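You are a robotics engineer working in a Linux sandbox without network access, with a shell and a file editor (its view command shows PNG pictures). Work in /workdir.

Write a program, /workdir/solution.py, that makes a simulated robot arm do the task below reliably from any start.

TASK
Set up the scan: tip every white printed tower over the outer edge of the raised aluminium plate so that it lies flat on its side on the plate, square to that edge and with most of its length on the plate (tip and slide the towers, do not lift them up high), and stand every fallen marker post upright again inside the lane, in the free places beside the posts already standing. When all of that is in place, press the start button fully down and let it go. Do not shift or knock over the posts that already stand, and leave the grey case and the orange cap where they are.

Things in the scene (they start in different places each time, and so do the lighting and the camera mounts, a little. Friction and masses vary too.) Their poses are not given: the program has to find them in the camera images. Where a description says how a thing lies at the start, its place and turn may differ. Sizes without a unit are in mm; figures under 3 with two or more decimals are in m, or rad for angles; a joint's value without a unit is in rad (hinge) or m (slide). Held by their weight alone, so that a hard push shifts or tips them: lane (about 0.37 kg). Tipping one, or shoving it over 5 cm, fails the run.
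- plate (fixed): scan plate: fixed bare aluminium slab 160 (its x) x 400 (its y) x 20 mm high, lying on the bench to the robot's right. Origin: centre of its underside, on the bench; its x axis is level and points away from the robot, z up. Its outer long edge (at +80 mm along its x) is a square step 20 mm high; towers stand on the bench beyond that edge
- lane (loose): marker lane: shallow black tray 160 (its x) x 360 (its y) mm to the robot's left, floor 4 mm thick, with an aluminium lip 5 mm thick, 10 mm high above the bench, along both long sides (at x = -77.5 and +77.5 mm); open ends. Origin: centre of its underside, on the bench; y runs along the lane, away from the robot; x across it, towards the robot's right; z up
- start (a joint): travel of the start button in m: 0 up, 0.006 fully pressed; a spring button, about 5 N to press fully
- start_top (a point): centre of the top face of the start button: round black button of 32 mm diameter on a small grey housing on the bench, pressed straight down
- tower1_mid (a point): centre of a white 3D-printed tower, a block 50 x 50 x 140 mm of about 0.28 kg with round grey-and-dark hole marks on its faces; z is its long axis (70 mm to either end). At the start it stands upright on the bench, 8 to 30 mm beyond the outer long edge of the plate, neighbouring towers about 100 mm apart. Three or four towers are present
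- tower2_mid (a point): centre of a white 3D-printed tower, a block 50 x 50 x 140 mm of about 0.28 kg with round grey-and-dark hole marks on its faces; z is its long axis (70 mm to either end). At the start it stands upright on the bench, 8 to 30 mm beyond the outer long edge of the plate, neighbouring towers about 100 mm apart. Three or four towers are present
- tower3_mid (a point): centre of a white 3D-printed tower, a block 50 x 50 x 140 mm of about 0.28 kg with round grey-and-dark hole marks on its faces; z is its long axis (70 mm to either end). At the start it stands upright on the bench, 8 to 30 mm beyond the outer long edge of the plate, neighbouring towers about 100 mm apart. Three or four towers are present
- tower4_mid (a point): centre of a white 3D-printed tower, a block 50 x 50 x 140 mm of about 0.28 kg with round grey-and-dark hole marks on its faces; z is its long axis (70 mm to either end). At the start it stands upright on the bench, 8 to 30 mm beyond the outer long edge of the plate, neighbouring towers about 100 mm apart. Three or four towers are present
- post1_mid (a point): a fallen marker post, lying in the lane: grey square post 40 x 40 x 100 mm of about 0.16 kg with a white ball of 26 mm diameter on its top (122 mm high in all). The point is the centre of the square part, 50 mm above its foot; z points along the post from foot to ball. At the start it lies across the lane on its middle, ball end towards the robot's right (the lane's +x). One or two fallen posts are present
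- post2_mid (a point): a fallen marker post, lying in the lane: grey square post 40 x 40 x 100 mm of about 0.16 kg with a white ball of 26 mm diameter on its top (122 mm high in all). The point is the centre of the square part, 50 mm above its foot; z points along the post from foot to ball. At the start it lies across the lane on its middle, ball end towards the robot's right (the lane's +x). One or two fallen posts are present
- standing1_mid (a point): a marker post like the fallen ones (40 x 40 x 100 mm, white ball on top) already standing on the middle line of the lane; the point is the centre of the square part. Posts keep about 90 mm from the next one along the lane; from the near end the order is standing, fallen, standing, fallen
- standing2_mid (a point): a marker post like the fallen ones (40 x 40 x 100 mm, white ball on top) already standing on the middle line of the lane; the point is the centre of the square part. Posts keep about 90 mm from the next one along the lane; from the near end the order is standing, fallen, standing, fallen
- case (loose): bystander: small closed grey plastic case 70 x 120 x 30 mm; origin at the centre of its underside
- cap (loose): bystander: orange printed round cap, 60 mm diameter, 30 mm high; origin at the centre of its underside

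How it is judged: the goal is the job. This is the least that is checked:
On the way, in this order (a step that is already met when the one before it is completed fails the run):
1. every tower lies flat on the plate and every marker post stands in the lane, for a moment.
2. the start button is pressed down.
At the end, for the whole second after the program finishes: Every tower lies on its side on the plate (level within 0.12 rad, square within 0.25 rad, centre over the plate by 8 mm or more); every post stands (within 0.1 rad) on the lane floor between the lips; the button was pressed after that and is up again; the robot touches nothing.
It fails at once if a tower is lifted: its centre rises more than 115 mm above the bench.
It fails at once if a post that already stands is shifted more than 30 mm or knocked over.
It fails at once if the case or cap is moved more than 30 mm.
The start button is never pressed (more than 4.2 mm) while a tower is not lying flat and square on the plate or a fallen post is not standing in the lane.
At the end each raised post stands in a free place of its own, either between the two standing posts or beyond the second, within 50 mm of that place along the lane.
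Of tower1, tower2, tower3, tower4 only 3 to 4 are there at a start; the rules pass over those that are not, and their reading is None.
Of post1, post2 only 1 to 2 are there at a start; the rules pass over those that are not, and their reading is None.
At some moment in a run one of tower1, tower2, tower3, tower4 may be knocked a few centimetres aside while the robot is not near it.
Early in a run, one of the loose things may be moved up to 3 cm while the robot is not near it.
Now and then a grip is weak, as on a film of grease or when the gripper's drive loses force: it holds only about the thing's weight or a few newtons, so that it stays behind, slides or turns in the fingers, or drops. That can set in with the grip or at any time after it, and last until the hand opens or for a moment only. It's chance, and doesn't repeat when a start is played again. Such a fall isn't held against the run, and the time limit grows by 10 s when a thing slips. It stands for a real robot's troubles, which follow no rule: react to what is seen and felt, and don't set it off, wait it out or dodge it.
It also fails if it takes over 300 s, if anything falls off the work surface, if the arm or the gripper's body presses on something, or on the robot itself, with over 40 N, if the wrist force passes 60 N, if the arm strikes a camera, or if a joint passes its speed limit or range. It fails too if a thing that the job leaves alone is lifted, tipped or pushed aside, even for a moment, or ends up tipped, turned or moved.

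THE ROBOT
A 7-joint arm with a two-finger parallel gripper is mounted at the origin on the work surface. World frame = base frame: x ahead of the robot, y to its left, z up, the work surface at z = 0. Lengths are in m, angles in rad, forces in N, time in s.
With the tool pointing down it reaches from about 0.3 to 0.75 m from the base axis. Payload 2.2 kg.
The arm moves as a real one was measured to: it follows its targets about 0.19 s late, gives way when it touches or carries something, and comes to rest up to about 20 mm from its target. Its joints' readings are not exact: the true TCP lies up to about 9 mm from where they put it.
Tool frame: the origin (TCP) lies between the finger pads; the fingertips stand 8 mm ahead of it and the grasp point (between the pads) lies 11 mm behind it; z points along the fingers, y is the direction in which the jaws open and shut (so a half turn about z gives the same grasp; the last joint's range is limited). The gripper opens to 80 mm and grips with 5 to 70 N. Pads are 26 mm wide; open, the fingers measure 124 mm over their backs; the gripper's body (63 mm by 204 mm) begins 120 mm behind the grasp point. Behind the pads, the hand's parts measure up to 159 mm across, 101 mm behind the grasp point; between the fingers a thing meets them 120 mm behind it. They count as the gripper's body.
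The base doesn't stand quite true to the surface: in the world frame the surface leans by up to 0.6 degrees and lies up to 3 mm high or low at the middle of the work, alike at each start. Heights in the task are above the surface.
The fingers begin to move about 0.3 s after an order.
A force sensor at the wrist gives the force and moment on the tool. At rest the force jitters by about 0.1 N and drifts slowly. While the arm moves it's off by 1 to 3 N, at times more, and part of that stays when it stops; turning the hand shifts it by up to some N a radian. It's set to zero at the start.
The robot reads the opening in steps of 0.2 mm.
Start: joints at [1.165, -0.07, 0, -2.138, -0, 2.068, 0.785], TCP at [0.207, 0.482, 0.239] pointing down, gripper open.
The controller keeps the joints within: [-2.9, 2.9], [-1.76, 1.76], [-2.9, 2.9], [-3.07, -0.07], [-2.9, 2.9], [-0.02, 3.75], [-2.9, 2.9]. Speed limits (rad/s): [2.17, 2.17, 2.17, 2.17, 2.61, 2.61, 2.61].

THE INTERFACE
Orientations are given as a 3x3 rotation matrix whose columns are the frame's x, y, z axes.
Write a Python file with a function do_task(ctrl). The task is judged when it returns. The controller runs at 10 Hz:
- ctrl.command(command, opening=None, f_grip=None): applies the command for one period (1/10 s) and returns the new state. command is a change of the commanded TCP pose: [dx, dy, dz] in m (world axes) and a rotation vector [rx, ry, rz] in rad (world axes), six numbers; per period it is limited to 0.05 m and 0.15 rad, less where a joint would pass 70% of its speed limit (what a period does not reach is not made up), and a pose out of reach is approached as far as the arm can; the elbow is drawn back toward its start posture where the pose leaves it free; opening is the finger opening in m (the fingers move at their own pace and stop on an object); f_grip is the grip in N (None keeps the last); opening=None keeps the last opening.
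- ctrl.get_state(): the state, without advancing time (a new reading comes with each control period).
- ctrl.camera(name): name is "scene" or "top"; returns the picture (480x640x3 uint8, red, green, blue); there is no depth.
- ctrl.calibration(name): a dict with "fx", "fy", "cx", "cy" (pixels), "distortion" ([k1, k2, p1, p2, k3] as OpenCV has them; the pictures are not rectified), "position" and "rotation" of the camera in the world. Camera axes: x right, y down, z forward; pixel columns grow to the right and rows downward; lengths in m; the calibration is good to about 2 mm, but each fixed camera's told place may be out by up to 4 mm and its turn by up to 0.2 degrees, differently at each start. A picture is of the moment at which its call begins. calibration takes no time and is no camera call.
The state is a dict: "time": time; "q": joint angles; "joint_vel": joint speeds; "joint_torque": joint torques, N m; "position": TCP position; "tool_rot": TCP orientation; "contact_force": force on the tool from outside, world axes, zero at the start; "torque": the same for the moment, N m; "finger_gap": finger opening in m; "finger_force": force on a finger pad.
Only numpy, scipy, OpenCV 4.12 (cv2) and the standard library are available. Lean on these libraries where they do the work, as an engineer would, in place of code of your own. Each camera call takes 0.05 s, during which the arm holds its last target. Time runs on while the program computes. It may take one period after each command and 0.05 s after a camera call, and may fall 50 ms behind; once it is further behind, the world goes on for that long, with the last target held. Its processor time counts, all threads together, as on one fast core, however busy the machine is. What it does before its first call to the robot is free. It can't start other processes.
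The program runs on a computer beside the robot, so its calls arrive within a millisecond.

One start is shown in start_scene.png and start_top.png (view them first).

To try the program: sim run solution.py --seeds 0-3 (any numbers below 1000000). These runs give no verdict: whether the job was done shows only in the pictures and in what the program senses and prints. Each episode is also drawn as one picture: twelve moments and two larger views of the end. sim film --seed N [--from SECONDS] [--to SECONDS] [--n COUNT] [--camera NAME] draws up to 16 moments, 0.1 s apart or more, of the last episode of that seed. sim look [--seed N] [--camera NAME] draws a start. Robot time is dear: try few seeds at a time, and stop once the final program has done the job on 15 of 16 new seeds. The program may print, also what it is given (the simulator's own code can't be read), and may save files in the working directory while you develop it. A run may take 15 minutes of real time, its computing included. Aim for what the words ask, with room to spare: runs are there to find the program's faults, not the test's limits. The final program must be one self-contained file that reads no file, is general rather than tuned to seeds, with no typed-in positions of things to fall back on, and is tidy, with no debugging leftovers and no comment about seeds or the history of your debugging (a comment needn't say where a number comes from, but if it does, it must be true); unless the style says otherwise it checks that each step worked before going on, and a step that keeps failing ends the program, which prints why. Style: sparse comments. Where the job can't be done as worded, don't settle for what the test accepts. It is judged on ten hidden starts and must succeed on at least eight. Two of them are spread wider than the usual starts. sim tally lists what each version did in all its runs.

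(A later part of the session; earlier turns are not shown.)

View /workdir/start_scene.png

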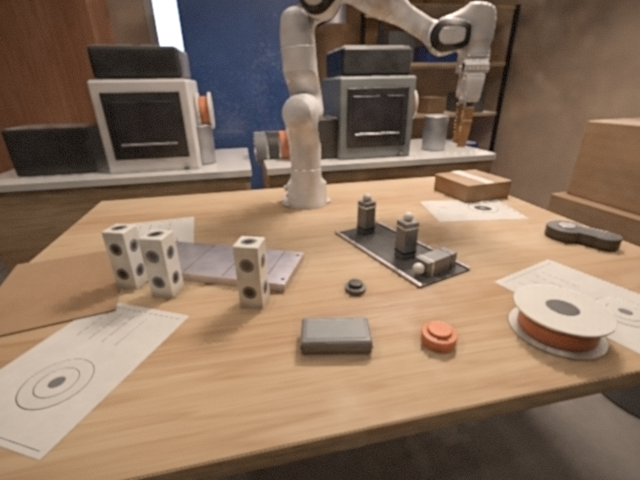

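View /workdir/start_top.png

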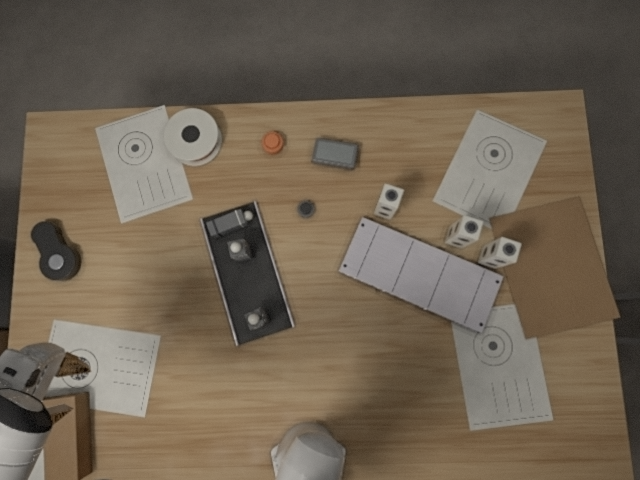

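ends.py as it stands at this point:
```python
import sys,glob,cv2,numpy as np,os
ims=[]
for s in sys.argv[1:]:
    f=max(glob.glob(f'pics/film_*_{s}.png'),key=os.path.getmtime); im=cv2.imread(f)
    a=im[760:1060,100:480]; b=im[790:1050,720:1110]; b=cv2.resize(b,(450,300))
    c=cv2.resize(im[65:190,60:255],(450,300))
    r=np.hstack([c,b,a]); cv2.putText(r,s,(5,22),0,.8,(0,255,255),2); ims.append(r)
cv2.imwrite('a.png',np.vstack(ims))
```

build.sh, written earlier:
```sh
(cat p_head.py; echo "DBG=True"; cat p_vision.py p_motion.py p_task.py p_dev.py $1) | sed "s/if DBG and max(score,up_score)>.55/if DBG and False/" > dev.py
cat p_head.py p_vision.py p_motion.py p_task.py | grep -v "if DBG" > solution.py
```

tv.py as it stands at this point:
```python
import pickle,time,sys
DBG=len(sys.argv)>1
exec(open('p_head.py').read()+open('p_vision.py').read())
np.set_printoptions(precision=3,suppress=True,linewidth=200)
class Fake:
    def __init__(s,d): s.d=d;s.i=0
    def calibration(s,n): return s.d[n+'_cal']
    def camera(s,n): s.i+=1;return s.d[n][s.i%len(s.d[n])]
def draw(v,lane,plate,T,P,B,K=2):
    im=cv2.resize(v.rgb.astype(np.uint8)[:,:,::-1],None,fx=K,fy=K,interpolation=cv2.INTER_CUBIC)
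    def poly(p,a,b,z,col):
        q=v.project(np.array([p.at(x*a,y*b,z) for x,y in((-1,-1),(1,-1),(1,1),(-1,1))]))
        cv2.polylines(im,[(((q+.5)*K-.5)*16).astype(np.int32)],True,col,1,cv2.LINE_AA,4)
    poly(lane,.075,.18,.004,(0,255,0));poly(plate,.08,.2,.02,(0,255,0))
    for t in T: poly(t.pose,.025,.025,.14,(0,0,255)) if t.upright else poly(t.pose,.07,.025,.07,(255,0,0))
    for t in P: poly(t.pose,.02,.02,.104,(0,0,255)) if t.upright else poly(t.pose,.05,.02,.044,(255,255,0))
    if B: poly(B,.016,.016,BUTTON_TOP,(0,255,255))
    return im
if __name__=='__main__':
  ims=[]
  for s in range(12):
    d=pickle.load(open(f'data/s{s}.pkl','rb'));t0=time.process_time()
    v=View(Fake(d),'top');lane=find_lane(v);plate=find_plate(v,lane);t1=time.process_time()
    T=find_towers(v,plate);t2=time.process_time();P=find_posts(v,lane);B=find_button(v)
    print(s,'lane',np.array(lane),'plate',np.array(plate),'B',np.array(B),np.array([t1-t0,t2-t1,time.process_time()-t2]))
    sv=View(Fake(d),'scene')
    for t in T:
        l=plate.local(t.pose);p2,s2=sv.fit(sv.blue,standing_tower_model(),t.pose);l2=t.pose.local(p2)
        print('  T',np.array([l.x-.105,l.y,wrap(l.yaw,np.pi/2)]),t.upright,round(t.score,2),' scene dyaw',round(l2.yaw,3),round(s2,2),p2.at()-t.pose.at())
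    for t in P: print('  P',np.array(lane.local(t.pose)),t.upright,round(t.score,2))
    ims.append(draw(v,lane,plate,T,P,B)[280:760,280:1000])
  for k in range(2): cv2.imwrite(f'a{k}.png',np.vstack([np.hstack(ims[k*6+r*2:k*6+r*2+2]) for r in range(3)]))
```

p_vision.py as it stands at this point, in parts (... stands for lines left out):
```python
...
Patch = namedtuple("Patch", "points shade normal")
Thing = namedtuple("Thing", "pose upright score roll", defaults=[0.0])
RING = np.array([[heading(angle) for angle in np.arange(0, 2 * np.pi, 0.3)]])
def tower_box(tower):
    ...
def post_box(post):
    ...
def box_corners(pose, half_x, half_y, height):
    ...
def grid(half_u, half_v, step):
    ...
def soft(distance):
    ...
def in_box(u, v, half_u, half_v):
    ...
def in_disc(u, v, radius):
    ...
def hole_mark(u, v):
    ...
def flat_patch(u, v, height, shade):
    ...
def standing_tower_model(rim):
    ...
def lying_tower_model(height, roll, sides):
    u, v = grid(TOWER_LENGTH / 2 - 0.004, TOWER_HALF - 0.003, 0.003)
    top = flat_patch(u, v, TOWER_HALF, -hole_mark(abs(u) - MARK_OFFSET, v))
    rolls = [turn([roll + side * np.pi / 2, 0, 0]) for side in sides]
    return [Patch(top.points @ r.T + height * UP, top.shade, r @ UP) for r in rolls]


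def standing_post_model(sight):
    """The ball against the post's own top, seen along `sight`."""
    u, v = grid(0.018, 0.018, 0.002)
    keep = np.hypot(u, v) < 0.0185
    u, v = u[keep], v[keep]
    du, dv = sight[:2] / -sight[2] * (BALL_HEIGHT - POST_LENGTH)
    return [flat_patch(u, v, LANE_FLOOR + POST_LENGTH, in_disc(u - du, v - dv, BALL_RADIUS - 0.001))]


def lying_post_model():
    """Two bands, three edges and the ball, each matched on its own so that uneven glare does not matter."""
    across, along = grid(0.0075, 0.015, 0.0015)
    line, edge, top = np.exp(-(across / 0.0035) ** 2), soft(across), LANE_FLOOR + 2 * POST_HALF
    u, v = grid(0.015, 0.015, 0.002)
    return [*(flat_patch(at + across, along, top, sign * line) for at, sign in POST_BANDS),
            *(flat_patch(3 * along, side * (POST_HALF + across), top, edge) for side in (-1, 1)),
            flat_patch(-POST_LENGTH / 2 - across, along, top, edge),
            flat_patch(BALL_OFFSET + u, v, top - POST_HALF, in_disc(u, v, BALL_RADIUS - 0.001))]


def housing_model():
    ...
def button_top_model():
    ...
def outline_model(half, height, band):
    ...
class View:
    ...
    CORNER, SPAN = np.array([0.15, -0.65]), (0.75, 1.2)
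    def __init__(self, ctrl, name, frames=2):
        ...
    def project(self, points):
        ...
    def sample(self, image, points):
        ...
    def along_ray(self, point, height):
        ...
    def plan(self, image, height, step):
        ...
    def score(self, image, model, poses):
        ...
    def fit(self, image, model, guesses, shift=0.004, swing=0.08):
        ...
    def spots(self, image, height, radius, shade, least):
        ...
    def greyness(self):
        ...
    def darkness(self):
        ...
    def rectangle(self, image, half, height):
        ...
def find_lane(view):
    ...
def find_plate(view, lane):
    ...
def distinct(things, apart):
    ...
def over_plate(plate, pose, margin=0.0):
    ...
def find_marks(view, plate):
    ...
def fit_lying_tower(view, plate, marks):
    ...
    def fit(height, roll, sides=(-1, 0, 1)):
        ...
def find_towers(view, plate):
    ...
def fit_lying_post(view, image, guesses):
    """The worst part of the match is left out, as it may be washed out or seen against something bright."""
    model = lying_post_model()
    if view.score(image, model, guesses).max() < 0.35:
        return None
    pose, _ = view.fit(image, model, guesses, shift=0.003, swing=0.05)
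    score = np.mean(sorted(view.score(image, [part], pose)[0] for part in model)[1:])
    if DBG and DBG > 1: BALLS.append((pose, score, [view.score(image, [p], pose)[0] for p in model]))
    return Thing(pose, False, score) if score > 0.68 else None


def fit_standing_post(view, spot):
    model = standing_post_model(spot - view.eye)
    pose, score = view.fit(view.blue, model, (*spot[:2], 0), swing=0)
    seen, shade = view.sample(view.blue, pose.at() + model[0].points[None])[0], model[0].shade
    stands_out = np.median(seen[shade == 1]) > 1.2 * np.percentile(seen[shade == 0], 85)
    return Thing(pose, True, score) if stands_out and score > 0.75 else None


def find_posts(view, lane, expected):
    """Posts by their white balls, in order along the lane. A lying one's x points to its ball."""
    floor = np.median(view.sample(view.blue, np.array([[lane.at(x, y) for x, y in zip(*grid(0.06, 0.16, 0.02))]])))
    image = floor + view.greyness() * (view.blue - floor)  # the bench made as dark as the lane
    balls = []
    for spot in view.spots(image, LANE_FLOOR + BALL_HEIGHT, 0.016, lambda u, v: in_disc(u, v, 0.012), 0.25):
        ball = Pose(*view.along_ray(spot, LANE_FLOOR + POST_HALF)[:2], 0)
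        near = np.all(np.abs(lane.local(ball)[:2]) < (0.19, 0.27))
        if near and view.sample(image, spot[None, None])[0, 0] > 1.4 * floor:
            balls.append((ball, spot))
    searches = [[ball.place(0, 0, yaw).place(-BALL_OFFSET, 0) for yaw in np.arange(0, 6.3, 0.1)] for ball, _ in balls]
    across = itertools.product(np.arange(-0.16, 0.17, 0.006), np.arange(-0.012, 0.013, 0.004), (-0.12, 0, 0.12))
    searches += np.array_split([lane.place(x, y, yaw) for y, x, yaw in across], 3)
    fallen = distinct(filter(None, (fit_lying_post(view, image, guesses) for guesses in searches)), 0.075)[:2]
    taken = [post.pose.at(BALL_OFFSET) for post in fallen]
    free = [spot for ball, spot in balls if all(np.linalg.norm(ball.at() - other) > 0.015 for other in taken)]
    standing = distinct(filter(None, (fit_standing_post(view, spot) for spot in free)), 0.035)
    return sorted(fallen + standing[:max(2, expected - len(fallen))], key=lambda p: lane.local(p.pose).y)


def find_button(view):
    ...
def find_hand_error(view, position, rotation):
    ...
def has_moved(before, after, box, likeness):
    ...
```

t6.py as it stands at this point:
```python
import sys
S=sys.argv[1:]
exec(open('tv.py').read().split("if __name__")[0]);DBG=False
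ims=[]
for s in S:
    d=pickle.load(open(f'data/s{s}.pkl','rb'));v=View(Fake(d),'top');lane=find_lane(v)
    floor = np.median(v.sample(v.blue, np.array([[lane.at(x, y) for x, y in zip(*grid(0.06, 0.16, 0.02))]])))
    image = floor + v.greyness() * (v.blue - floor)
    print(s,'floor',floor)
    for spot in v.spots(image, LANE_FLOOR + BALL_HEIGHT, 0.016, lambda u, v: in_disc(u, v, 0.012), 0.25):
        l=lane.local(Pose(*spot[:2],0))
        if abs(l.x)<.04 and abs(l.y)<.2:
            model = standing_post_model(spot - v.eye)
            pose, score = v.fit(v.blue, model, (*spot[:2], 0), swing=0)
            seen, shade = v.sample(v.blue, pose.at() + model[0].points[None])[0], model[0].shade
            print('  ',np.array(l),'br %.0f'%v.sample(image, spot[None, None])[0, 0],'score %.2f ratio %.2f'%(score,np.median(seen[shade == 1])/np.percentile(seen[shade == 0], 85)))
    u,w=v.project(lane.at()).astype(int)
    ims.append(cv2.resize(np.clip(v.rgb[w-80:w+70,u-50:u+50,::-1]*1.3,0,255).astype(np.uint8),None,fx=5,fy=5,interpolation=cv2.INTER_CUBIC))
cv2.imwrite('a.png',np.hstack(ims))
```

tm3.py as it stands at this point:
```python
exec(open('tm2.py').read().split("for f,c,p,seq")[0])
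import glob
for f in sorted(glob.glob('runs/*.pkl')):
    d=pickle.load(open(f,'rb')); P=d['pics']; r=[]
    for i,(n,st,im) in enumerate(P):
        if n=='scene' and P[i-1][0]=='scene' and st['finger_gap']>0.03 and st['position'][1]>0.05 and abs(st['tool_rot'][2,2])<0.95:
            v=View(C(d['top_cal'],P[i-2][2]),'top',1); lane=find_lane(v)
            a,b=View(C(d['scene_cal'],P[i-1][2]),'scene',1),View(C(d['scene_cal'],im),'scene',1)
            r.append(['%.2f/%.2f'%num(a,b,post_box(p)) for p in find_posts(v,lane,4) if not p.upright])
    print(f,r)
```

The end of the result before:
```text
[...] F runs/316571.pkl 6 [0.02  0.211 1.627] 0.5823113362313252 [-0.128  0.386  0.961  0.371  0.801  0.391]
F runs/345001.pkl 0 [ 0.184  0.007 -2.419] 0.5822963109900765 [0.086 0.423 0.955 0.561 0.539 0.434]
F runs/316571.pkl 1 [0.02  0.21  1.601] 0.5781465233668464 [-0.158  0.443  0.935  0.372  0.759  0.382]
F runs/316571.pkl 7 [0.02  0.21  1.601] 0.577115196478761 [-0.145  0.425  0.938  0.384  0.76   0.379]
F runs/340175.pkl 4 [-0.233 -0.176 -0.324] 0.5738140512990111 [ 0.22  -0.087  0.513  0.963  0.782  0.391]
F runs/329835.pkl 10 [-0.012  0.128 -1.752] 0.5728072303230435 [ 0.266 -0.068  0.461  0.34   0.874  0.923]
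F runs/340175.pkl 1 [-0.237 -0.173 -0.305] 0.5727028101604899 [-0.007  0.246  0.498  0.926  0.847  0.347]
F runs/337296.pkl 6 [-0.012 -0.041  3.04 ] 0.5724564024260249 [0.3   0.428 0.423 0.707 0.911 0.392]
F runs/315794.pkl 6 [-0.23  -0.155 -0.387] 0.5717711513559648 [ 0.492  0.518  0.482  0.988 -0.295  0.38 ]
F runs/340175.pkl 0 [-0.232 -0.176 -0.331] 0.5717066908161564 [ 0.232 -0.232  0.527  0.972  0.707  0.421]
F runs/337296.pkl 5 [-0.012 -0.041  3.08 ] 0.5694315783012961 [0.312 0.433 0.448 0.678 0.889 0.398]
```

```bash
cd /workdir && rm data/sy2.pkl && sed -i 's/if score > 0.68 else None/if score > 0.72 else None/' p_vision.py && cat > t12.py <<'E'
import sys,glob
exec(open('tv.py').read().split("if __name__")[0]);DBG=2;BALLS=[];READ=[];BUT=[]
old={'DBG':False};exec(open('p_head.py').read()+open('p_vision.bak').read(),old)
cv2.setNumThreads(1)
def one(f):
    d=pickle.load(open(f,'rb'));v=View(Fake(d),'top');lane=find_lane(v);plate=find_plate(v,lane)
    import io,contextlib
    with contextlib.redirect_stdout(io.StringIO()):
        P=find_posts(v,lane,3);O=old['find_posts'](v,lane,3);T=find_towers(v,plate);B=find_button(v)
    D=[np.array(p.pose.local(o.pose)) for p in P for o in O if not p.upright and not o.upright and np.linalg.norm(p.pose.at()-o.pose.at())<.03]
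    im=draw(v,lane,plate,T,P,B,1)[130:330,270:500].copy()
    cv2.putText(im,f[6:-4]+' %d'%len(T),(2,195),0,.4,(0,255,255))
    return f,D,min(t.score for t in T),len(T),im
if __name__=='__main__':
    from multiprocessing import Pool
    R=Pool(4).map(one,sorted(glob.glob('data/sx*.pkl')))
    D=np.array(sum([r[1] for r in R],[]))*[1e3,1e3,1];print(D.mean(0),D.std(0),abs(D).max(0))
    print(sorted((round(r[2],2),r[0]) for r in R)[:6])
    I=[r[4] for r in R if r[3]==3];print(len(I))
    while len(I)%8:I.append(I[0]*0)
    cv2.imwrite('a.png',np.vstack([np.hstack(I[i:i+8]) for i in range(0,len(I),8)]))
E
OMP_NUM_THREADS=1 python3 t12.py; for k in 3341957 3262437 3185023 3086548 3346358; do grep -B3 $k grab2.log | grep seed; done
```

View /workdir/a.png

```text
[ 0.574 -0.026 -0.009] [0.93  0.759 0.012] [2.643 5.991 0.1  ]
[(np.float64(0.8), 'data/sx3076469.pkl'), (np.float64(0.81), 'data/sx3283777.pkl'), (np.float64(0.83), 'data/sx3121015.pkl'), (np.float64(0.84), 'data/sx3112518.pkl'), (np.float64(0.84), 'data/sx3449130.pkl'), (np.float64(0.85), 'data/sx3066316.pkl')]
52
seed 267: ran (1.45 s)
seed 254: ran (1.45 s)
seed 268: ran (1.45 s)
seed 221: ran (1.45 s)
seed 200: ran (1.45 s)
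```

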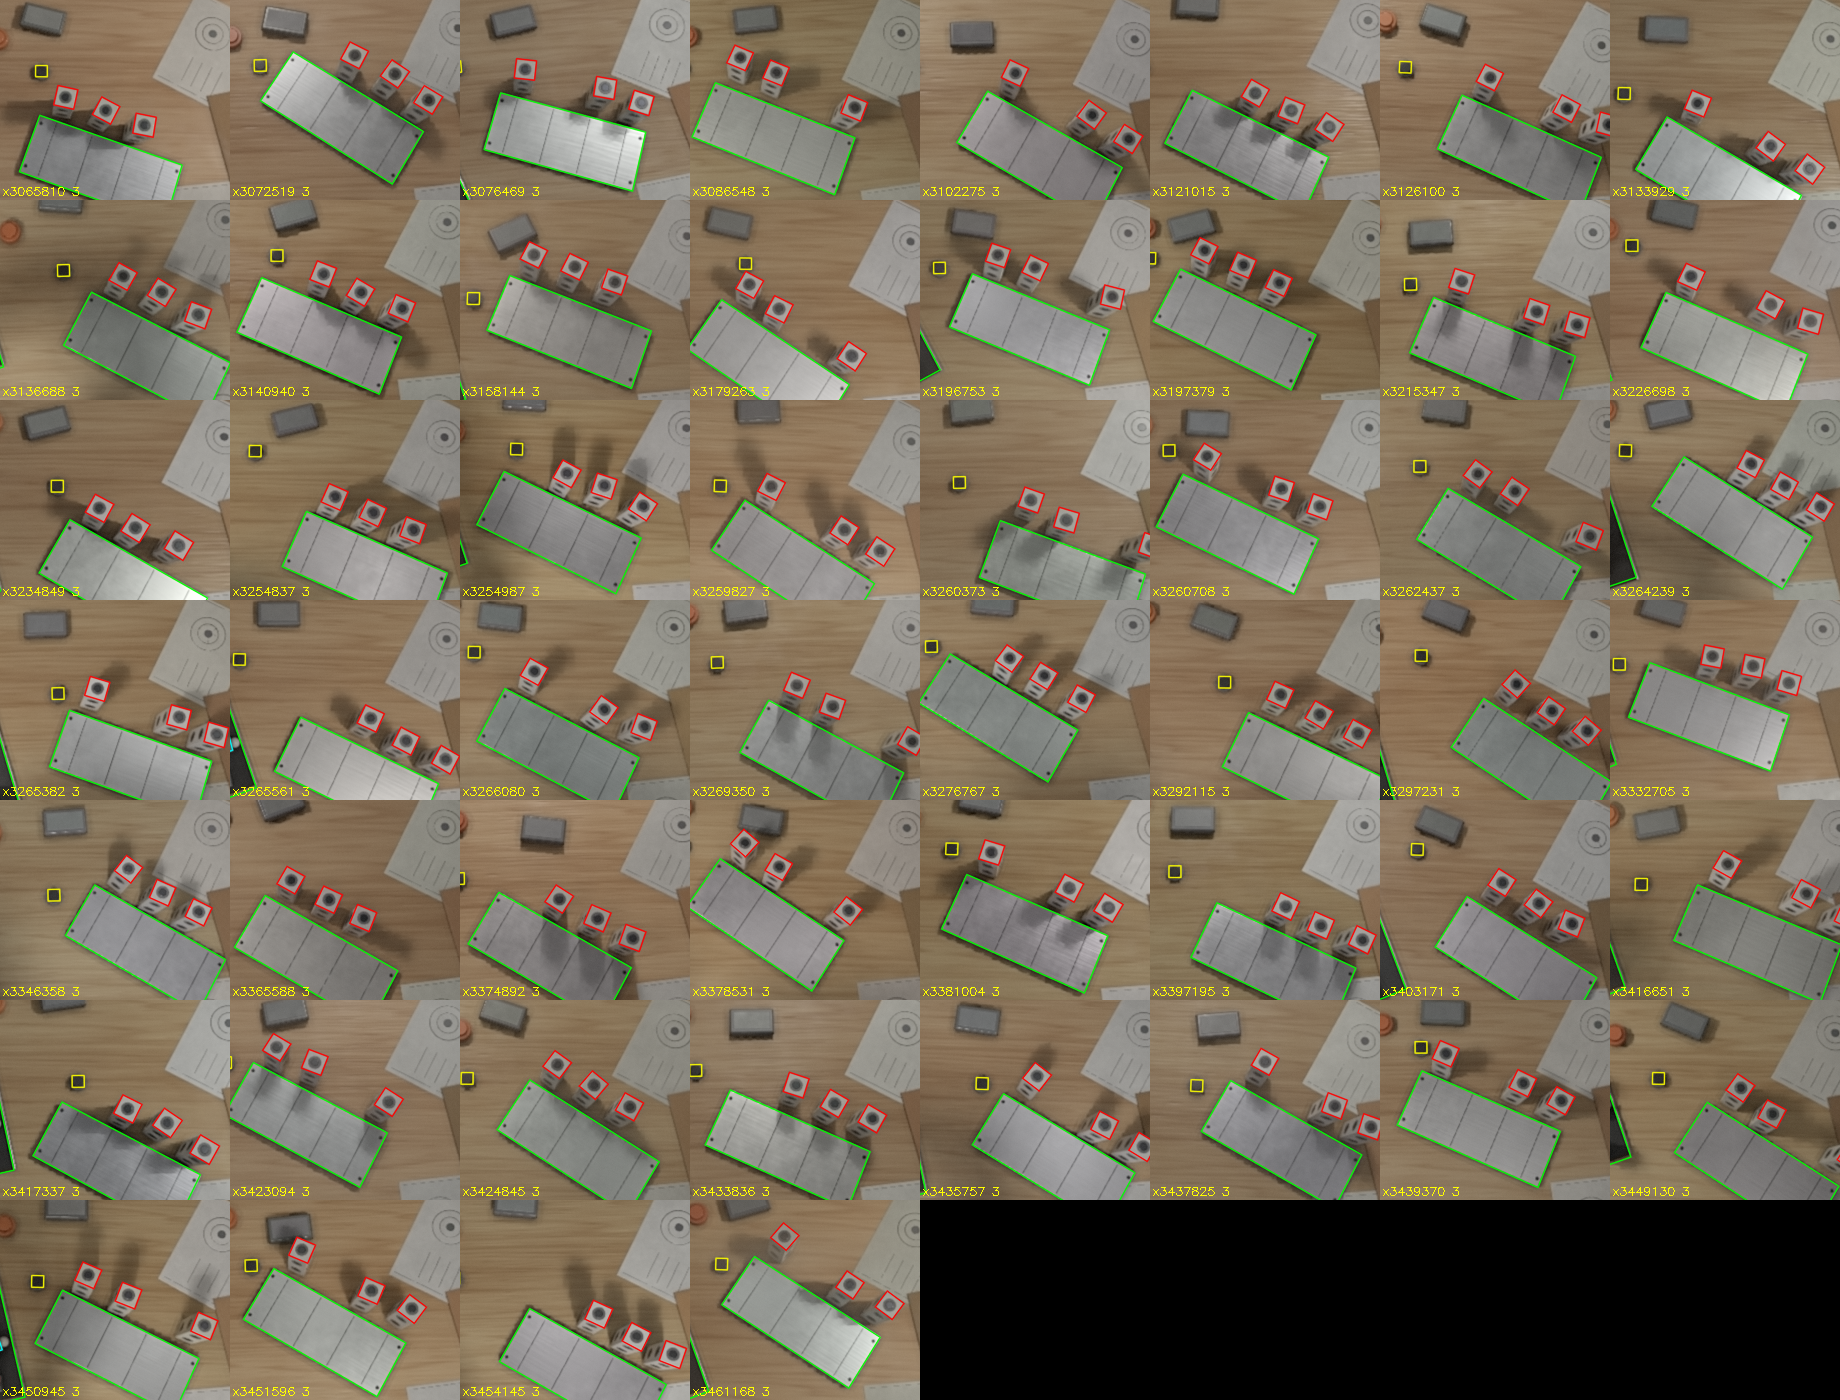

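```bash
cd /workdir && sh build.sh; awk 'length>120{print FNR": "length}' solution.py; S=$(grep -B3 3076469 grab2.log | grep -o "seed [0-9]*" | cut -d' ' -f2); echo $S; sim run solution.py --seeds 29,254,267,$S | grep -v drawn; sim tally | tail -1; python3 ends.py 29 254 267 $S
```

View /workdir/a.png

```text
269
seed 29: ran (125.5 s, 6.0 s of it while the program computed)
  peaks (forces smoothed over 0.04 s; joint_speed as a share of its limit): {'wrist_N': 14.76, 'joint_speed': 0.71}
  printed:
      1.5 s: measure hand
     16.9 s: tip tower
     36.6 s: shift tower
     53.5 s: tip tower
     72.9 s: tip tower
     93.3 s: raise post
    111.6 s: press button
    done: the towers lie on the plate, the posts stand, start was pressed
seed 254: ran (98.25 s, 6.5 s of it while the program computed)
  peaks (forces smoothed over 0.04 s; joint_speed as a share of its limit): {'wrist_N': 6.89, 'joint_speed': 0.71}
  printed:
      1.5 s: measure hand
     16.5 s: tip tower
     35.2 s: tip tower
     54.3 s: tip tower
     74.4 s: raise post
      setback: 3 towers and 2 posts are in sight
      setback: 3 towers and 2 posts are in sight
      setback: 3 towers and 2 posts are in sight
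      setback: 3 towers and 2 posts are in sight
      setback: 3 towers and 2 posts are in sight
      setback: 3 towers and 2 posts are in sight
    gave up: six tries brought no progress: 3 towers and 2 posts are in sight
seed 267: ran (158.87 s, 8.77 s of it while the program computed)
  peaks (forces smoothed over 0.04 s; joint_speed as a share of its limit): {'wrist_N': 14.85, 'joint_speed': 0.71}
  printed:
      1.6 s: measure hand
     16.8 s: tip tower
     35.7 s: tip tower
     55.7 s: tip tower
     76.0 s: shift tower
     92.5 s: shift tower
    107.8 s: tip tower
    127.2 s: raise post
    145.6 s: press button
    done: the towers lie on the plate, the posts stand, start was pressed
seed 269: ran (125.62 s, 7.42 s of it while the program computed)
  peaks (forces smoothed over 0.04 s; joint_speed as a share of its limit): {'wrist_N': 14.03, 'joint_speed': 0.71}
  printed:
      1.9 s: measure hand
     17.1 s: tip tower
     35.9 s: tip tower
     55.6 s: tip tower
     75.5 s: raise post
     94.0 s: raise post
    112.4 s: press button
    done: the towers lie on the plate, the posts stand, start was pressed
4 run
version 18, solution.py as it stands: 4 runs, on seeds 29,254,267,269; peak wrist force 15 N, highest fall 0 mm, largest shift of a thing to be left alone 0 mm
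```

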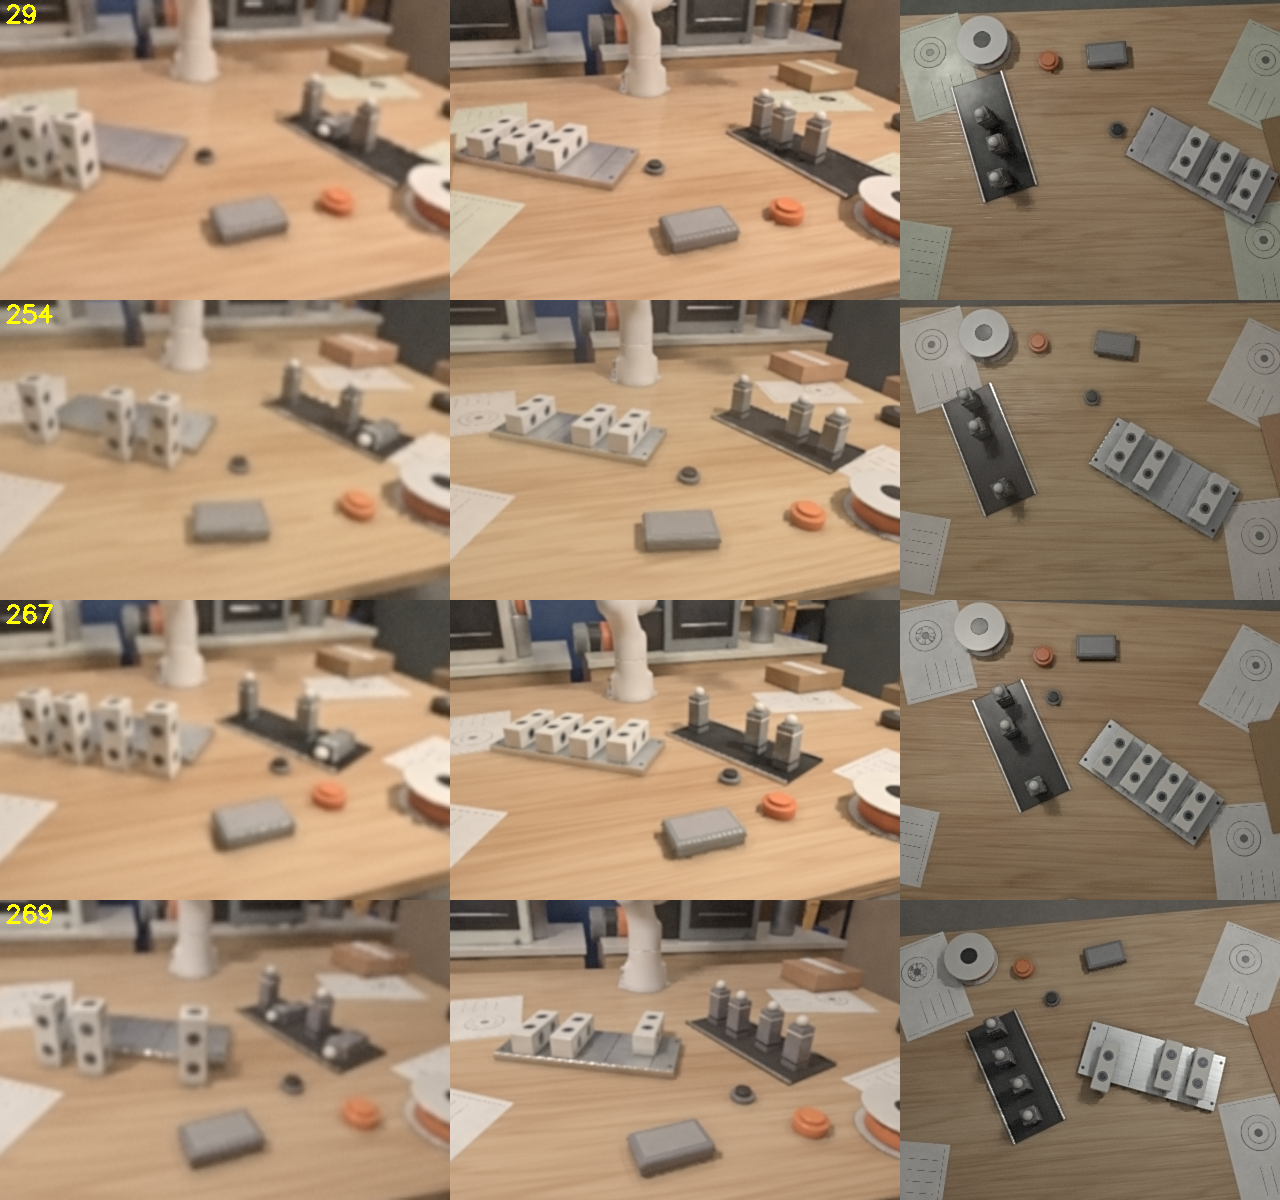

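```bash
cd /workdir && for s in 254 267; do sim film --seed $s --from 97 --to 98 --n 1 --camera top; done; sim film --seed 267 --from 158 --to 158.5 --n 1 --camera top; python3 -c "
import cv2,glob,os
for f in sorted(glob.glob('pics/part_*_2[56]*.png')): print(f,cv2.imread(f).shape)"
```

```text
picture: /workdir/pics/part_4_254.png
picture: /workdir/pics/part_5_267.png
picture: /workdir/pics/part_6_267.png
pics/part_4_254.png (450, 1200, 3)
pics/part_5_267.png (450, 1200, 3)
pics/part_6_267.png (450, 1200, 3)
```

```bash
cd /workdir && cat > t13.py <<'E'
import sys
exec(open('tv.py').read().split("if __name__")[0]);DBG=False
ims=[]
for f,s in (('part_4_254','x3262437'),('part_6_267','x3341957')):
    d=pickle.load(open(f'data/s{s}.pkl','rb'));lane=find_lane(View(Fake(d),'top'))
    d['top']=[cv2.resize(cv2.imread(f'pics/{f}.png')[:,:600,::-1],(640,480),interpolation=cv2.INTER_CUBIC)]
    pickle.dump(d,open(f'data/z{s}.pkl','wb'))
    v=View(Fake(d),'top')
    floor = np.median(v.sample(v.blue, np.array([[lane.at(x, y) for x, y in zip(*grid(0.06, 0.16, 0.02))]])))
    image = floor + v.greyness() * (v.blue - floor)
    print(s,'floor',floor)
    for spot in v.spots(image, LANE_FLOOR + BALL_HEIGHT, 0.016, lambda u, v: in_disc(u, v, 0.012), 0.25):
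        l=lane.local(Pose(*spot[:2],0))
        if abs(l.x)<.04 and abs(l.y)<.2:
            model = standing_post_model(spot - v.eye)
            pose, score = v.fit(v.blue, model, (*spot[:2], 0), swing=0)
            seen, shade = v.sample(v.blue, pose.at() + model[0].points[None])[0], model[0].shade
            if score>.55:print('  ',np.array(l),'br %.0f'%v.sample(image, spot[None, None])[0, 0],'score %.2f ratio %.2f'%(score,np.median(seen[shade == 1])/np.percentile(seen[shade == 0], 85)))
    u,w=v.project(lane.at(0,.1,.1)).astype(int)
    ims.append(cv2.resize(np.clip(v.rgb[w-40:w+40,u-35:u+35,::-1]*1.3,0,255).astype(np.uint8),None,fx=9,fy=9,interpolation=cv2.INTER_CUBIC))
cv2.imwrite('a.png',np.hstack(ims))
E
python3 t13.py
```

View /workdir/a.png

```text
x3262437 floor 59.71875
   [ 0.021 -0.132  1.169] br 143 score 0.93 ratio 1.83
   [0.02  0.048 1.169] br 145 score 0.88 ratio 1.50
   [0.029 0.161 1.169] br 154 score 0.59 ratio 1.02
   [0.025 0.137 1.169] br 145 score 0.69 ratio 1.22
   [-0.004  0.146  1.169] br 147 score 0.66 ratio 1.05
   [ 0.013 -0.197  1.169] br 60 score 0.56 ratio 1.01
x3341957 floor 62.90625
   [ 0.007 -0.125  1.109] br 168 score 0.93 ratio 1.61
   [0.002 0.052 1.109] br 162 score 0.89 ratio 1.49
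   [0.023 0.142 1.109] br 152 score 0.86 ratio 1.37
   [-0.032  0.186  1.109] br 137 score 0.67 ratio 1.09
   [-0.007 -0.189  1.109] br 63 score 0.55 ratio 1.03
```

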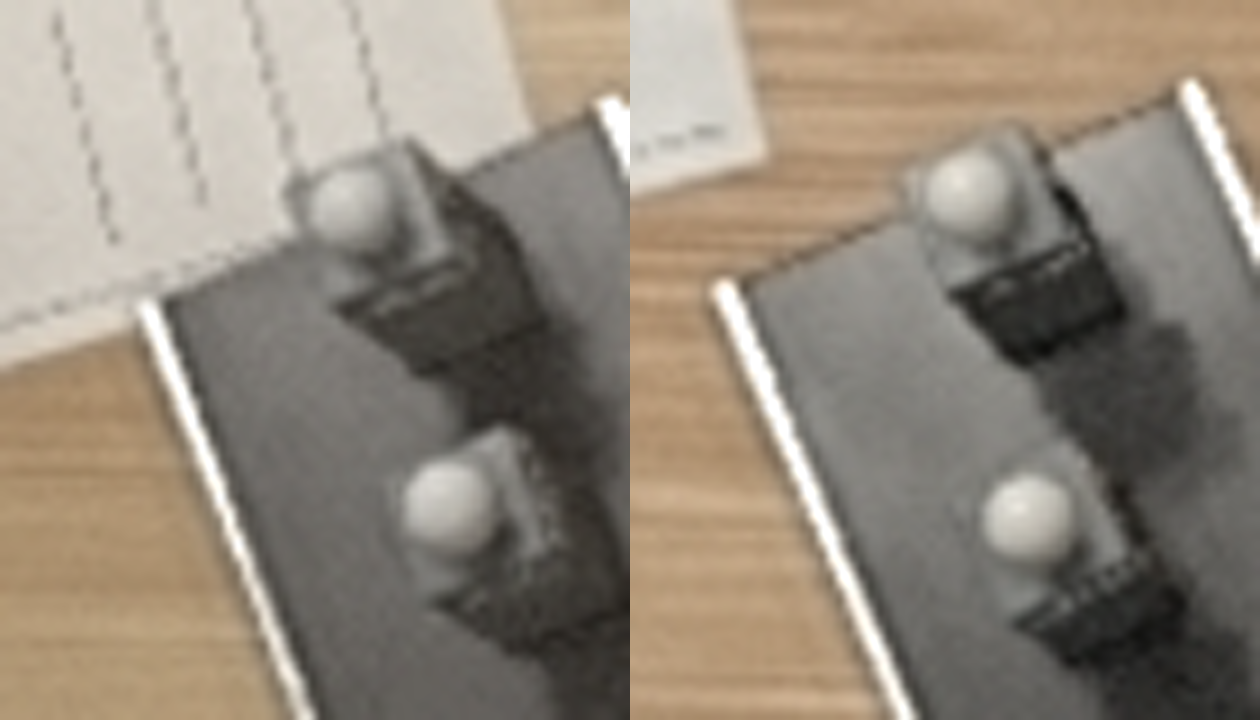

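```bash
cd /workdir && cat > t14.py <<'E'
import sys,glob
files=sorted(glob.glob('runs/*.pkl'))
exec(open('tv.py').read().split("if __name__")[0]);DBG=False
cv2.setNumThreads(1)
def rim_model(n=8,lo=0.0075,hi=0.0155):
    r,a=grid((hi-lo)/2,np.pi/n*0.012,0.001); r=r+(hi+lo)/2; a=a/0.012
    return [flat_patch(r*np.cos(a+k),r*np.sin(a+k),LANE_FLOOR+BALL_HEIGHT,-r) for k in np.arange(n)*2*np.pi/n]
def one(a):
    f,k=a;d=pickle.load(open(f,'rb'))
    if k is None: v=View(Fake(d),'top')
    else: m=d['marks'][k];v=View(Fake({**d,'top':[p[2] for p in d['pics'] if p[0]=='top' and p[1]['time']<m[0]][-2:]}),'top')
    lane=find_lane(v);P=find_posts(v,lane,4);R=[]
    floor = np.median(v.sample(v.blue, np.array([[lane.at(x, y) for x, y in zip(*grid(0.06, 0.16, 0.02))]])))
    image = floor + v.greyness() * (v.blue - floor)
    for spot in v.spots(image, LANE_FLOOR + BALL_HEIGHT, 0.016, lambda u, v: in_disc(u, v, 0.012), 0.25):
        ball = Pose(*v.along_ray(spot, LANE_FLOOR + POST_HALF)[:2], 0)
        if not np.all(np.abs(lane.local(ball)[:2]) < (0.19, 0.27)) or v.sample(image, spot[None, None])[0, 0] < 1.4 * floor: continue
        if any(np.linalg.norm(p.pose.at(BALL_OFFSET)-ball.at())<.015 for p in P if not p.upright): continue
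        model = standing_post_model(spot - v.eye)
        pose, score = v.fit(v.blue, model, (*spot[:2], 0), swing=0)
        seen, shade = v.sample(v.blue, pose.at() + model[0].points[None])[0], model[0].shade
        M=rim_model();p2,s2=v.fit(v.blue,M,(*spot[:2],0),shift=.002,swing=0)
        parts=sorted(v.score(v.blue,[m],p2)[0] for m in M)
        true=any(np.linalg.norm(p.pose.at()-pose.at())<.008 for p in P if p.upright)
        R.append((true,f,k,np.array(lane.local(pose))[:2],score,np.median(seen[shade == 1])/np.percentile(seen[shade == 0], 85),s2,parts[0],*(p2.at()-pose.at())[:2]*1e3))
    return R
if __name__=='__main__':
    from multiprocessing import Pool
    jobs=[(f,None) for f in sorted(glob.glob('data/[sz]*.pkl'))]+[(f,len(pickle.load(open(f,'rb'))['marks'])-1) for f in files]
    R=sum(Pool(4).map(one,jobs),[])
    T=[r for r in R if r[0]];F=[r for r in R if not r[0]]
    print(len(T),len(F),np.mean([r[-2:] for r in T],0),np.std([r[-2:] for r in T],0))
    for r in sorted(T,key=lambda r:r[6])[:10]:print('T',*r[1:4],np.array(r[4:]))
    for r in sorted(F,key=lambda r:-r[6])[:15]:print('F',*r[1:4],np.array(r[4:]))
E
OMP_NUM_THREADS=1 python3 t14.py
```

```text
360 5981 [-0.168 -0.182] [0.349 0.433]
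T data/s113.pkl None [ 0.    -0.123] [ 0.94   1.765  0.934  0.872 -0.74   0.   ]
T data/sx3343047.pkl None [-0.001  0.045] [ 0.933  1.833  0.943  0.895 -0.02  -0.02 ]
T runs/316571.pkl 11 [0.002 0.141] [ 0.848  1.46   0.944  0.894 -0.52  -1.02 ]
T data/s4.pkl None [0.008 0.053] [ 0.956  2.142  0.948  0.928 -0.02  -0.26 ]
T data/zx3341957.pkl None [0.01  0.134] [ 0.855  1.367  0.949  0.92  -0.74  -0.5  ]
T data/sx3346358.pkl None [ 0.003 -0.134] [ 0.947  1.666  0.95   0.926 -0.52   0.22 ]
T data/sx3425147.pkl None [-0.013  0.05 ] [ 0.863  1.394  0.951  0.924 -0.48  -1.48 ]
T data/sx3073008.pkl None [0.007 0.051] [ 0.963  1.828  0.952  0.909 -0.52  -0.02 ]
T data/s29.pkl None [0.    0.042] [ 0.851  1.372  0.952  0.908 -1.24  -1.5  ]
T data/s114.pkl None [-0.001  0.046] [ 0.878  1.53   0.954  0.918 -0.26  -1.24 ]
F data/sx3185023.pkl None [-0.159  0.198] [ 0.893  1.039  0.921  0.827 -1.    -1.98 ]
F data/sx3083971.pkl None [-0.017  0.119] [ 0.752  1.056  0.891  0.741  2.    -0.24 ]
F runs/340175.pkl 8 [-0.02  -0.025] [0.82  1.038 0.878 0.795 1.48  0.76 ]
F runs/340175.pkl 8 [-0.023 -0.068] [ 0.751  1.036  0.853  0.723  2.76  -1.02 ]
F data/s139.pkl None [-0.117  0.124] [ 0.54   1.025  0.846  0.635  0.74  -0.26 ]
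F data/s114.pkl None [-0.016  0.115] [ 0.767  1.04   0.829  0.631  0.48  -2.74 ]
F data/zx3262437.pkl None [0.011 0.129] [ 0.694  1.223  0.827  0.704 -2.    -1.5  ]
F data/sx3140940.pkl None [ 0.017 -0.147] [ 0.626  1.24   0.812  0.541 -1.74  -0.74 ]
F data/sx3207101.pkl None [-0.026  0.051] [ 0.703  1.07   0.812  0.419 -2.98  -0.98 ]
F data/zx3341957.pkl None [0.055 0.118] [0.572 1.058 0.802 0.55  0.74  5.26 ]
F data/sx3365588.pkl None [-0.03   0.071] [ 0.626  1.054  0.801  0.655  0.74  -0.5  ]
F data/sx3112518.pkl None [-0.025  0.138] [ 0.743  1.513  0.8    0.49  -1.52  -0.72 ]
F data/s118.pkl None [-0.028 -0.049] [0.522 1.039 0.799 0.641 0.28  2.28 ]
F data/sx3345893.pkl None [-0.093  0.188] [ 0.691  1.04   0.798  0.589  0.76  -0.24 ]
F data/sx3065810.pkl None [ 0.016 -0.153] [ 0.674  1.177  0.797  0.462  0.74  -0.76 ]
```

```bash
cd /workdir && python3 - <<'E'
s=open('t14.py').read()
a=s.index("        M=rim_model()");b=s.index("        true=any")
s=s[:a]+'''        ex=[]
        for lo,hi in ((.0075,.0155),(.007,.014),(.005,.0135)):
            M=rim_model(8,lo,hi);p2,s2=v.fit(v.blue,M,(*spot[:2],0),shift=.002,swing=0)
            c=p2.at(z=LANE_FLOOR+BALL_HEIGHT)
            inner,outer=(v.sample(v.blue,c+r*RING)[0] for r in (.005,.014))
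            ex+=[s2,np.median(inner/outer),np.percentile(inner/outer,10)]
'''+s[b:]
s=s.replace("for p in P if p.upright)\n","for p in P if p.upright) or ('zx3262437' in f and np.hypot(*(np.array(lane.local(pose))[:2]-[.011,.129]))<.004)\n")
s=s.replace("s2,parts[0],*(p2.at()-pose.at())[:2]*1e3))","*ex))")
a=s.index("    T=[r for")
s=s[:a]+'''    pickle.dump(R,open('t14.pkl','wb'))
    T=[r for r in R if r[0]];F=[r for r in R if not r[0]]
    for c in (6,9,12):
        print(c)
        for r in sorted(T,key=lambda r:r[c])[:3]:print('T',*r[1:4],np.array(r[4:]))
        for r in sorted([r for r in F if r[c+2]>1.1],key=lambda r:-r[c])[:6]:print('F',*r[1:4],np.array(r[4:]))
'''
open('t14.py','w').write(s)
E
OMP_NUM_THREADS=1 python3 t14.py
```

```text
6
T data/zx3262437.pkl None [0.011 0.129] [0.694 1.223 0.827 1.373 1.185 0.901 1.397 1.169 0.919 1.399 1.144]
T data/s113.pkl None [ 0.    -0.123] [0.94  1.765 0.934 1.559 1.395 0.873 1.617 1.352 0.755 1.51  1.302]
T data/sx3343047.pkl None [-0.001  0.045] [0.933 1.833 0.943 1.474 1.39  0.896 1.493 1.368 0.816 1.504 1.352]
F data/sx3140940.pkl None [ 0.017 -0.147] [0.626 1.24  0.812 1.432 1.143 0.811 1.539 1.17  0.825 1.56  1.117]
F data/sx3065810.pkl None [ 0.016 -0.153] [0.674 1.177 0.797 1.722 1.12  0.813 1.72  1.108 0.833 1.702 1.126]
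F data/sx3264239.pkl None [0.018 0.01 ] [0.554 1.042 0.793 1.562 1.131 0.805 1.437 1.086 0.795 1.373 1.066]
F data/sx3269350.pkl None [0.017 0.028] [0.685 1.169 0.776 1.469 1.149 0.802 1.409 1.15  0.855 1.393 1.119]
F data/s8.pkl None [0.008 0.014] [0.599 1.048 0.771 1.536 1.115 0.794 1.53  1.114 0.84  1.493 1.12 ]
F data/s104.pkl None [ 0.029 -0.137] [0.553 1.029 0.761 2.346 1.103 0.791 1.67  1.054 0.79  1.836 1.072]
9
T data/s113.pkl None [ 0.    -0.123] [0.94  1.765 0.934 1.559 1.395 0.873 1.617 1.352 0.755 1.51  1.302]
T data/sx3343047.pkl None [-0.001  0.045] [0.933 1.833 0.943 1.474 1.39  0.896 1.493 1.368 0.816 1.504 1.352]
T data/zx3262437.pkl None [0.011 0.129] [0.694 1.223 0.827 1.373 1.185 0.901 1.397 1.169 0.919 1.399 1.144]
F data/sx3065810.pkl None [ 0.016 -0.153] [0.674 1.177 0.797 1.722 1.12  0.813 1.72  1.108 0.833 1.702 1.126]
F data/sx3140940.pkl None [ 0.017 -0.147] [0.626 1.24  0.812 1.432 1.143 0.811 1.539 1.17  0.825 1.56  1.117]
F data/sx3269350.pkl None [0.017 0.028] [0.685 1.169 0.776 1.469 1.149 0.802 1.409 1.15  0.855 1.393 1.119]
F data/sx3276767.pkl None [ 0.03  -0.152] [0.522 0.964 0.775 1.673 1.057 0.797 1.616 1.107 0.802 1.61  1.101]
F data/sx3416651.pkl None [-0.027 -0.06 ] [0.513 1.048 0.728 1.446 1.119 0.795 1.436 1.12  0.844 1.495 1.105]
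F data/s8.pkl None [0.008 0.014] [0.599 1.048 0.771 1.536 1.115 0.794 1.53  1.114 0.84  1.493 1.12 ]
12
T data/s113.pkl None [ 0.    -0.123] [0.94  1.765 0.934 1.559 1.395 0.873 1.617 1.352 0.755 1.51  1.302]
T data/sx3343047.pkl None [-0.001  0.045] [0.933 1.833 0.943 1.474 1.39  0.896 1.493 1.368 0.816 1.504 1.352]
T data/s136.pkl None [-0.     0.051] [0.968 1.709 0.956 1.56  1.453 0.919 1.562 1.45  0.852 1.613 1.231]
F data/sx3269350.pkl None [0.017 0.028] [0.685 1.169 0.776 1.469 1.149 0.802 1.409 1.15  0.855 1.393 1.119]
F data/sx3269350.pkl None [ 0.035 -0.152] [0.558 1.047 0.734 1.598 1.154 0.779 1.56  1.171 0.847 1.526 1.153]
F data/sx3416651.pkl None [-0.027 -0.06 ] [0.513 1.048 0.728 1.446 1.119 0.795 1.436 1.12  0.844 1.495 1.105]
F data/sx3221329.pkl None [ 0.027 -0.139] [0.492 1.007 0.677 1.747 1.206 0.764 1.702 1.177 0.842 1.746 1.178]
F data/s8.pkl None [0.008 0.014] [0.599 1.048 0.771 1.536 1.115 0.794 1.53  1.114 0.84  1.493 1.12 ]
F data/s131.pkl None [ 0.027 -0.155] [0.581 1.082 0.677 1.946 1.056 0.714 1.99  1.067 0.837 1.772 1.193]
```

```bash
cd /workdir && python3 - <<'E'
s=open('p_vision.py').read()
a=s.index('def standing_post_model');b=s.index('def lying_post_model')
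s=s[:a]+'''def standing_post_model():
    """The ball's rim in eight sectors, each of which darkens outwards."""
    out, around = grid(0.0035, 0.004, 0.001)
    radius, angles = 0.011 + out, np.arange(8)[:, None] * np.pi / 4 + around / 0.011
    return [flat_patch(radius * np.cos(a), radius * np.sin(a), LANE_FLOOR + BALL_HEIGHT, -radius) for a in angles]


'''+s[b:]
a=s.index('def fit_standing_post');b=s.index('def find_posts')
s=s[:a]+'''def fit_standing_post(view, spot):
    def stands_out(centre):
        ball, around = (view.sample(view.blue, centre + r * RING) for r in (0.005, 0.014))
        return np.percentile(ball / (around + 1e-6), 25) > 1.12

    if not stands_out(spot):
        return None
    pose, score = view.fit(view.blue, standing_post_model(), (*spot[:2], 0), shift=0.002, swing=0)
    if DBG and DBG > 1: UPS.append((pose, score))
    return Thing(pose, True, score) if score > 0.8 else None


'''+s[b:]
open('p_vision.py','w').write(s)
E
cat > t15.py <<'E'
import sys,glob,collections
files=sorted(glob.glob('runs/*.pkl'))
exec(open('tv.py').read().split("if __name__")[0]);DBG=2;BALLS=[];UPS=[]
cv2.setNumThreads(1)
def one(a):
    f,k=a;d=pickle.load(open(f,'rb'));UPS.clear()
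    if k is None: v=View(Fake(d),'top')
    else: m=d['marks'][k];v=View(Fake({**d,'top':[p[2] for p in d['pics'] if p[0]=='top' and p[1]['time']<m[0]][-2:]}),'top')
    lane=find_lane(v);t=time.process_time();P=find_posts(v,lane,9);t=time.process_time()-t
    U=[p for p in P if p.upright]
    def con(c,rs=(.005,.014)):
        a,b=(v.sample(v.blue,c+r*RING) for r in rs);return np.percentile(a/b,25)
    S=v.spots(v.blue, LANE_FLOOR + BALL_HEIGHT, 0.016, lambda u, v: in_disc(u, v, 0.012), 0.25)
    T=[(f,k,np.array(lane.local(p.pose))[:2],p.score,con(p.pose.at(z=.113)),con(S[np.argmin(np.linalg.norm(S[:,:2]-p.pose[:2],axis=1))])) for p in U]
    F=[(f,k,np.array(lane.local(q))[:2],s) for q,s in UPS if all(np.linalg.norm(q.at()-p.pose.at())>.035 for p in U)]
    return f,k,''.join('LU'[p.upright] for p in P),T,F,t
if __name__=='__main__':
    from multiprocessing import Pool
    jobs=[(f,None) for f in sorted(glob.glob('data/[sz]*.pkl'))]+[(f,k) for f in files for k in range(len(pickle.load(open(f,'rb'))['marks']))]
    R=Pool(4).map(one,jobs)
    print(collections.Counter((r[1] is None,r[2]) for r in R),np.mean([r[5] for r in R]))
    T=sum([r[3] for r in R],[])
    for c in (3,5):
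        for r in sorted(T,key=lambda r:r[c])[:6]:print('T',*r)
    for r in sorted(sum([r[4] for r in R],[]),key=lambda r:-r[3])[:8]:print('F',*r)
E
OMP_NUM_THREADS=1 python3 t15.py
```

```text
Counter({(True, 'ULUL'): 84, (False, 'ULUL'): 66, (True, 'UUL'): 35, (True, 'ULU'): 34, (False, 'UUUU'): 20, (False, 'UUL'): 15, (False, 'UUUL'): 11, (False, 'UUU'): 6, (False, 'ULU'): 5, (True, 'UUU'): 2, (True, 'ULUUL'): 1, (True, 'ULUU'): 1}) 0.6093512719749999
T data/sx3112518.pkl None [-0.024  0.136] 0.8066554048654466 1.2905902 1.2178373
T data/s135.pkl None [-0.031  0.119] 0.8114779238516678 1.3385959 1.439506
T data/zx3262437.pkl None [0.011 0.127] 0.884257083885862 1.267293 1.2680762
T data/s113.pkl None [ 0.    -0.123] 0.9100593089151686 1.4527204 1.4701974
T data/sx3343047.pkl None [-0.001  0.045] 0.925303888246586 1.4246594 1.4160968
T data/s4.pkl None [0.008 0.053] 0.9328978419169 1.5735925 1.5003334
T data/sx3112518.pkl None [-0.024  0.136] 0.8066554048654466 1.2905902 1.2178373
T data/zx3262437.pkl None [0.011 0.127] 0.884257083885862 1.267293 1.2680762
T data/sx3454145.pkl None [0.001 0.043] 0.9440226852214011 1.5483586 1.3102813
T runs/306891.pkl 6 [ 0.013 -0.049] 0.9522367838899717 1.4770417 1.3520741
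T data/zx3341957.pkl None [0.01  0.133] 0.9598192548299227 1.4234884 1.3982053
T data/s136.pkl None [0.    0.051] 0.9419342836637756 1.5110912 1.4002899
F data/sx3255921.pkl None [-0.032  0.118] 0.7912336313601942
F data/s135.pkl None [-0.029 -0.056] 0.7825484318145667
F runs/315794.pkl 5 [-0.029  0.109] 0.7816277792357408
F data/sx3416651.pkl None [-0.027 -0.059] 0.7775261183212785
F data/sx3196172.pkl None [-0.041  0.12 ] 0.7774934131525469
F data/s9.pkl None [-0.039 -0.051] 0.7772879844750514
F data/sx3196172.pkl None [-0.04  -0.048] 0.7750269626914486
F runs/314957.pkl 0 [-0.039 -0.052] 0.774069807401463
```

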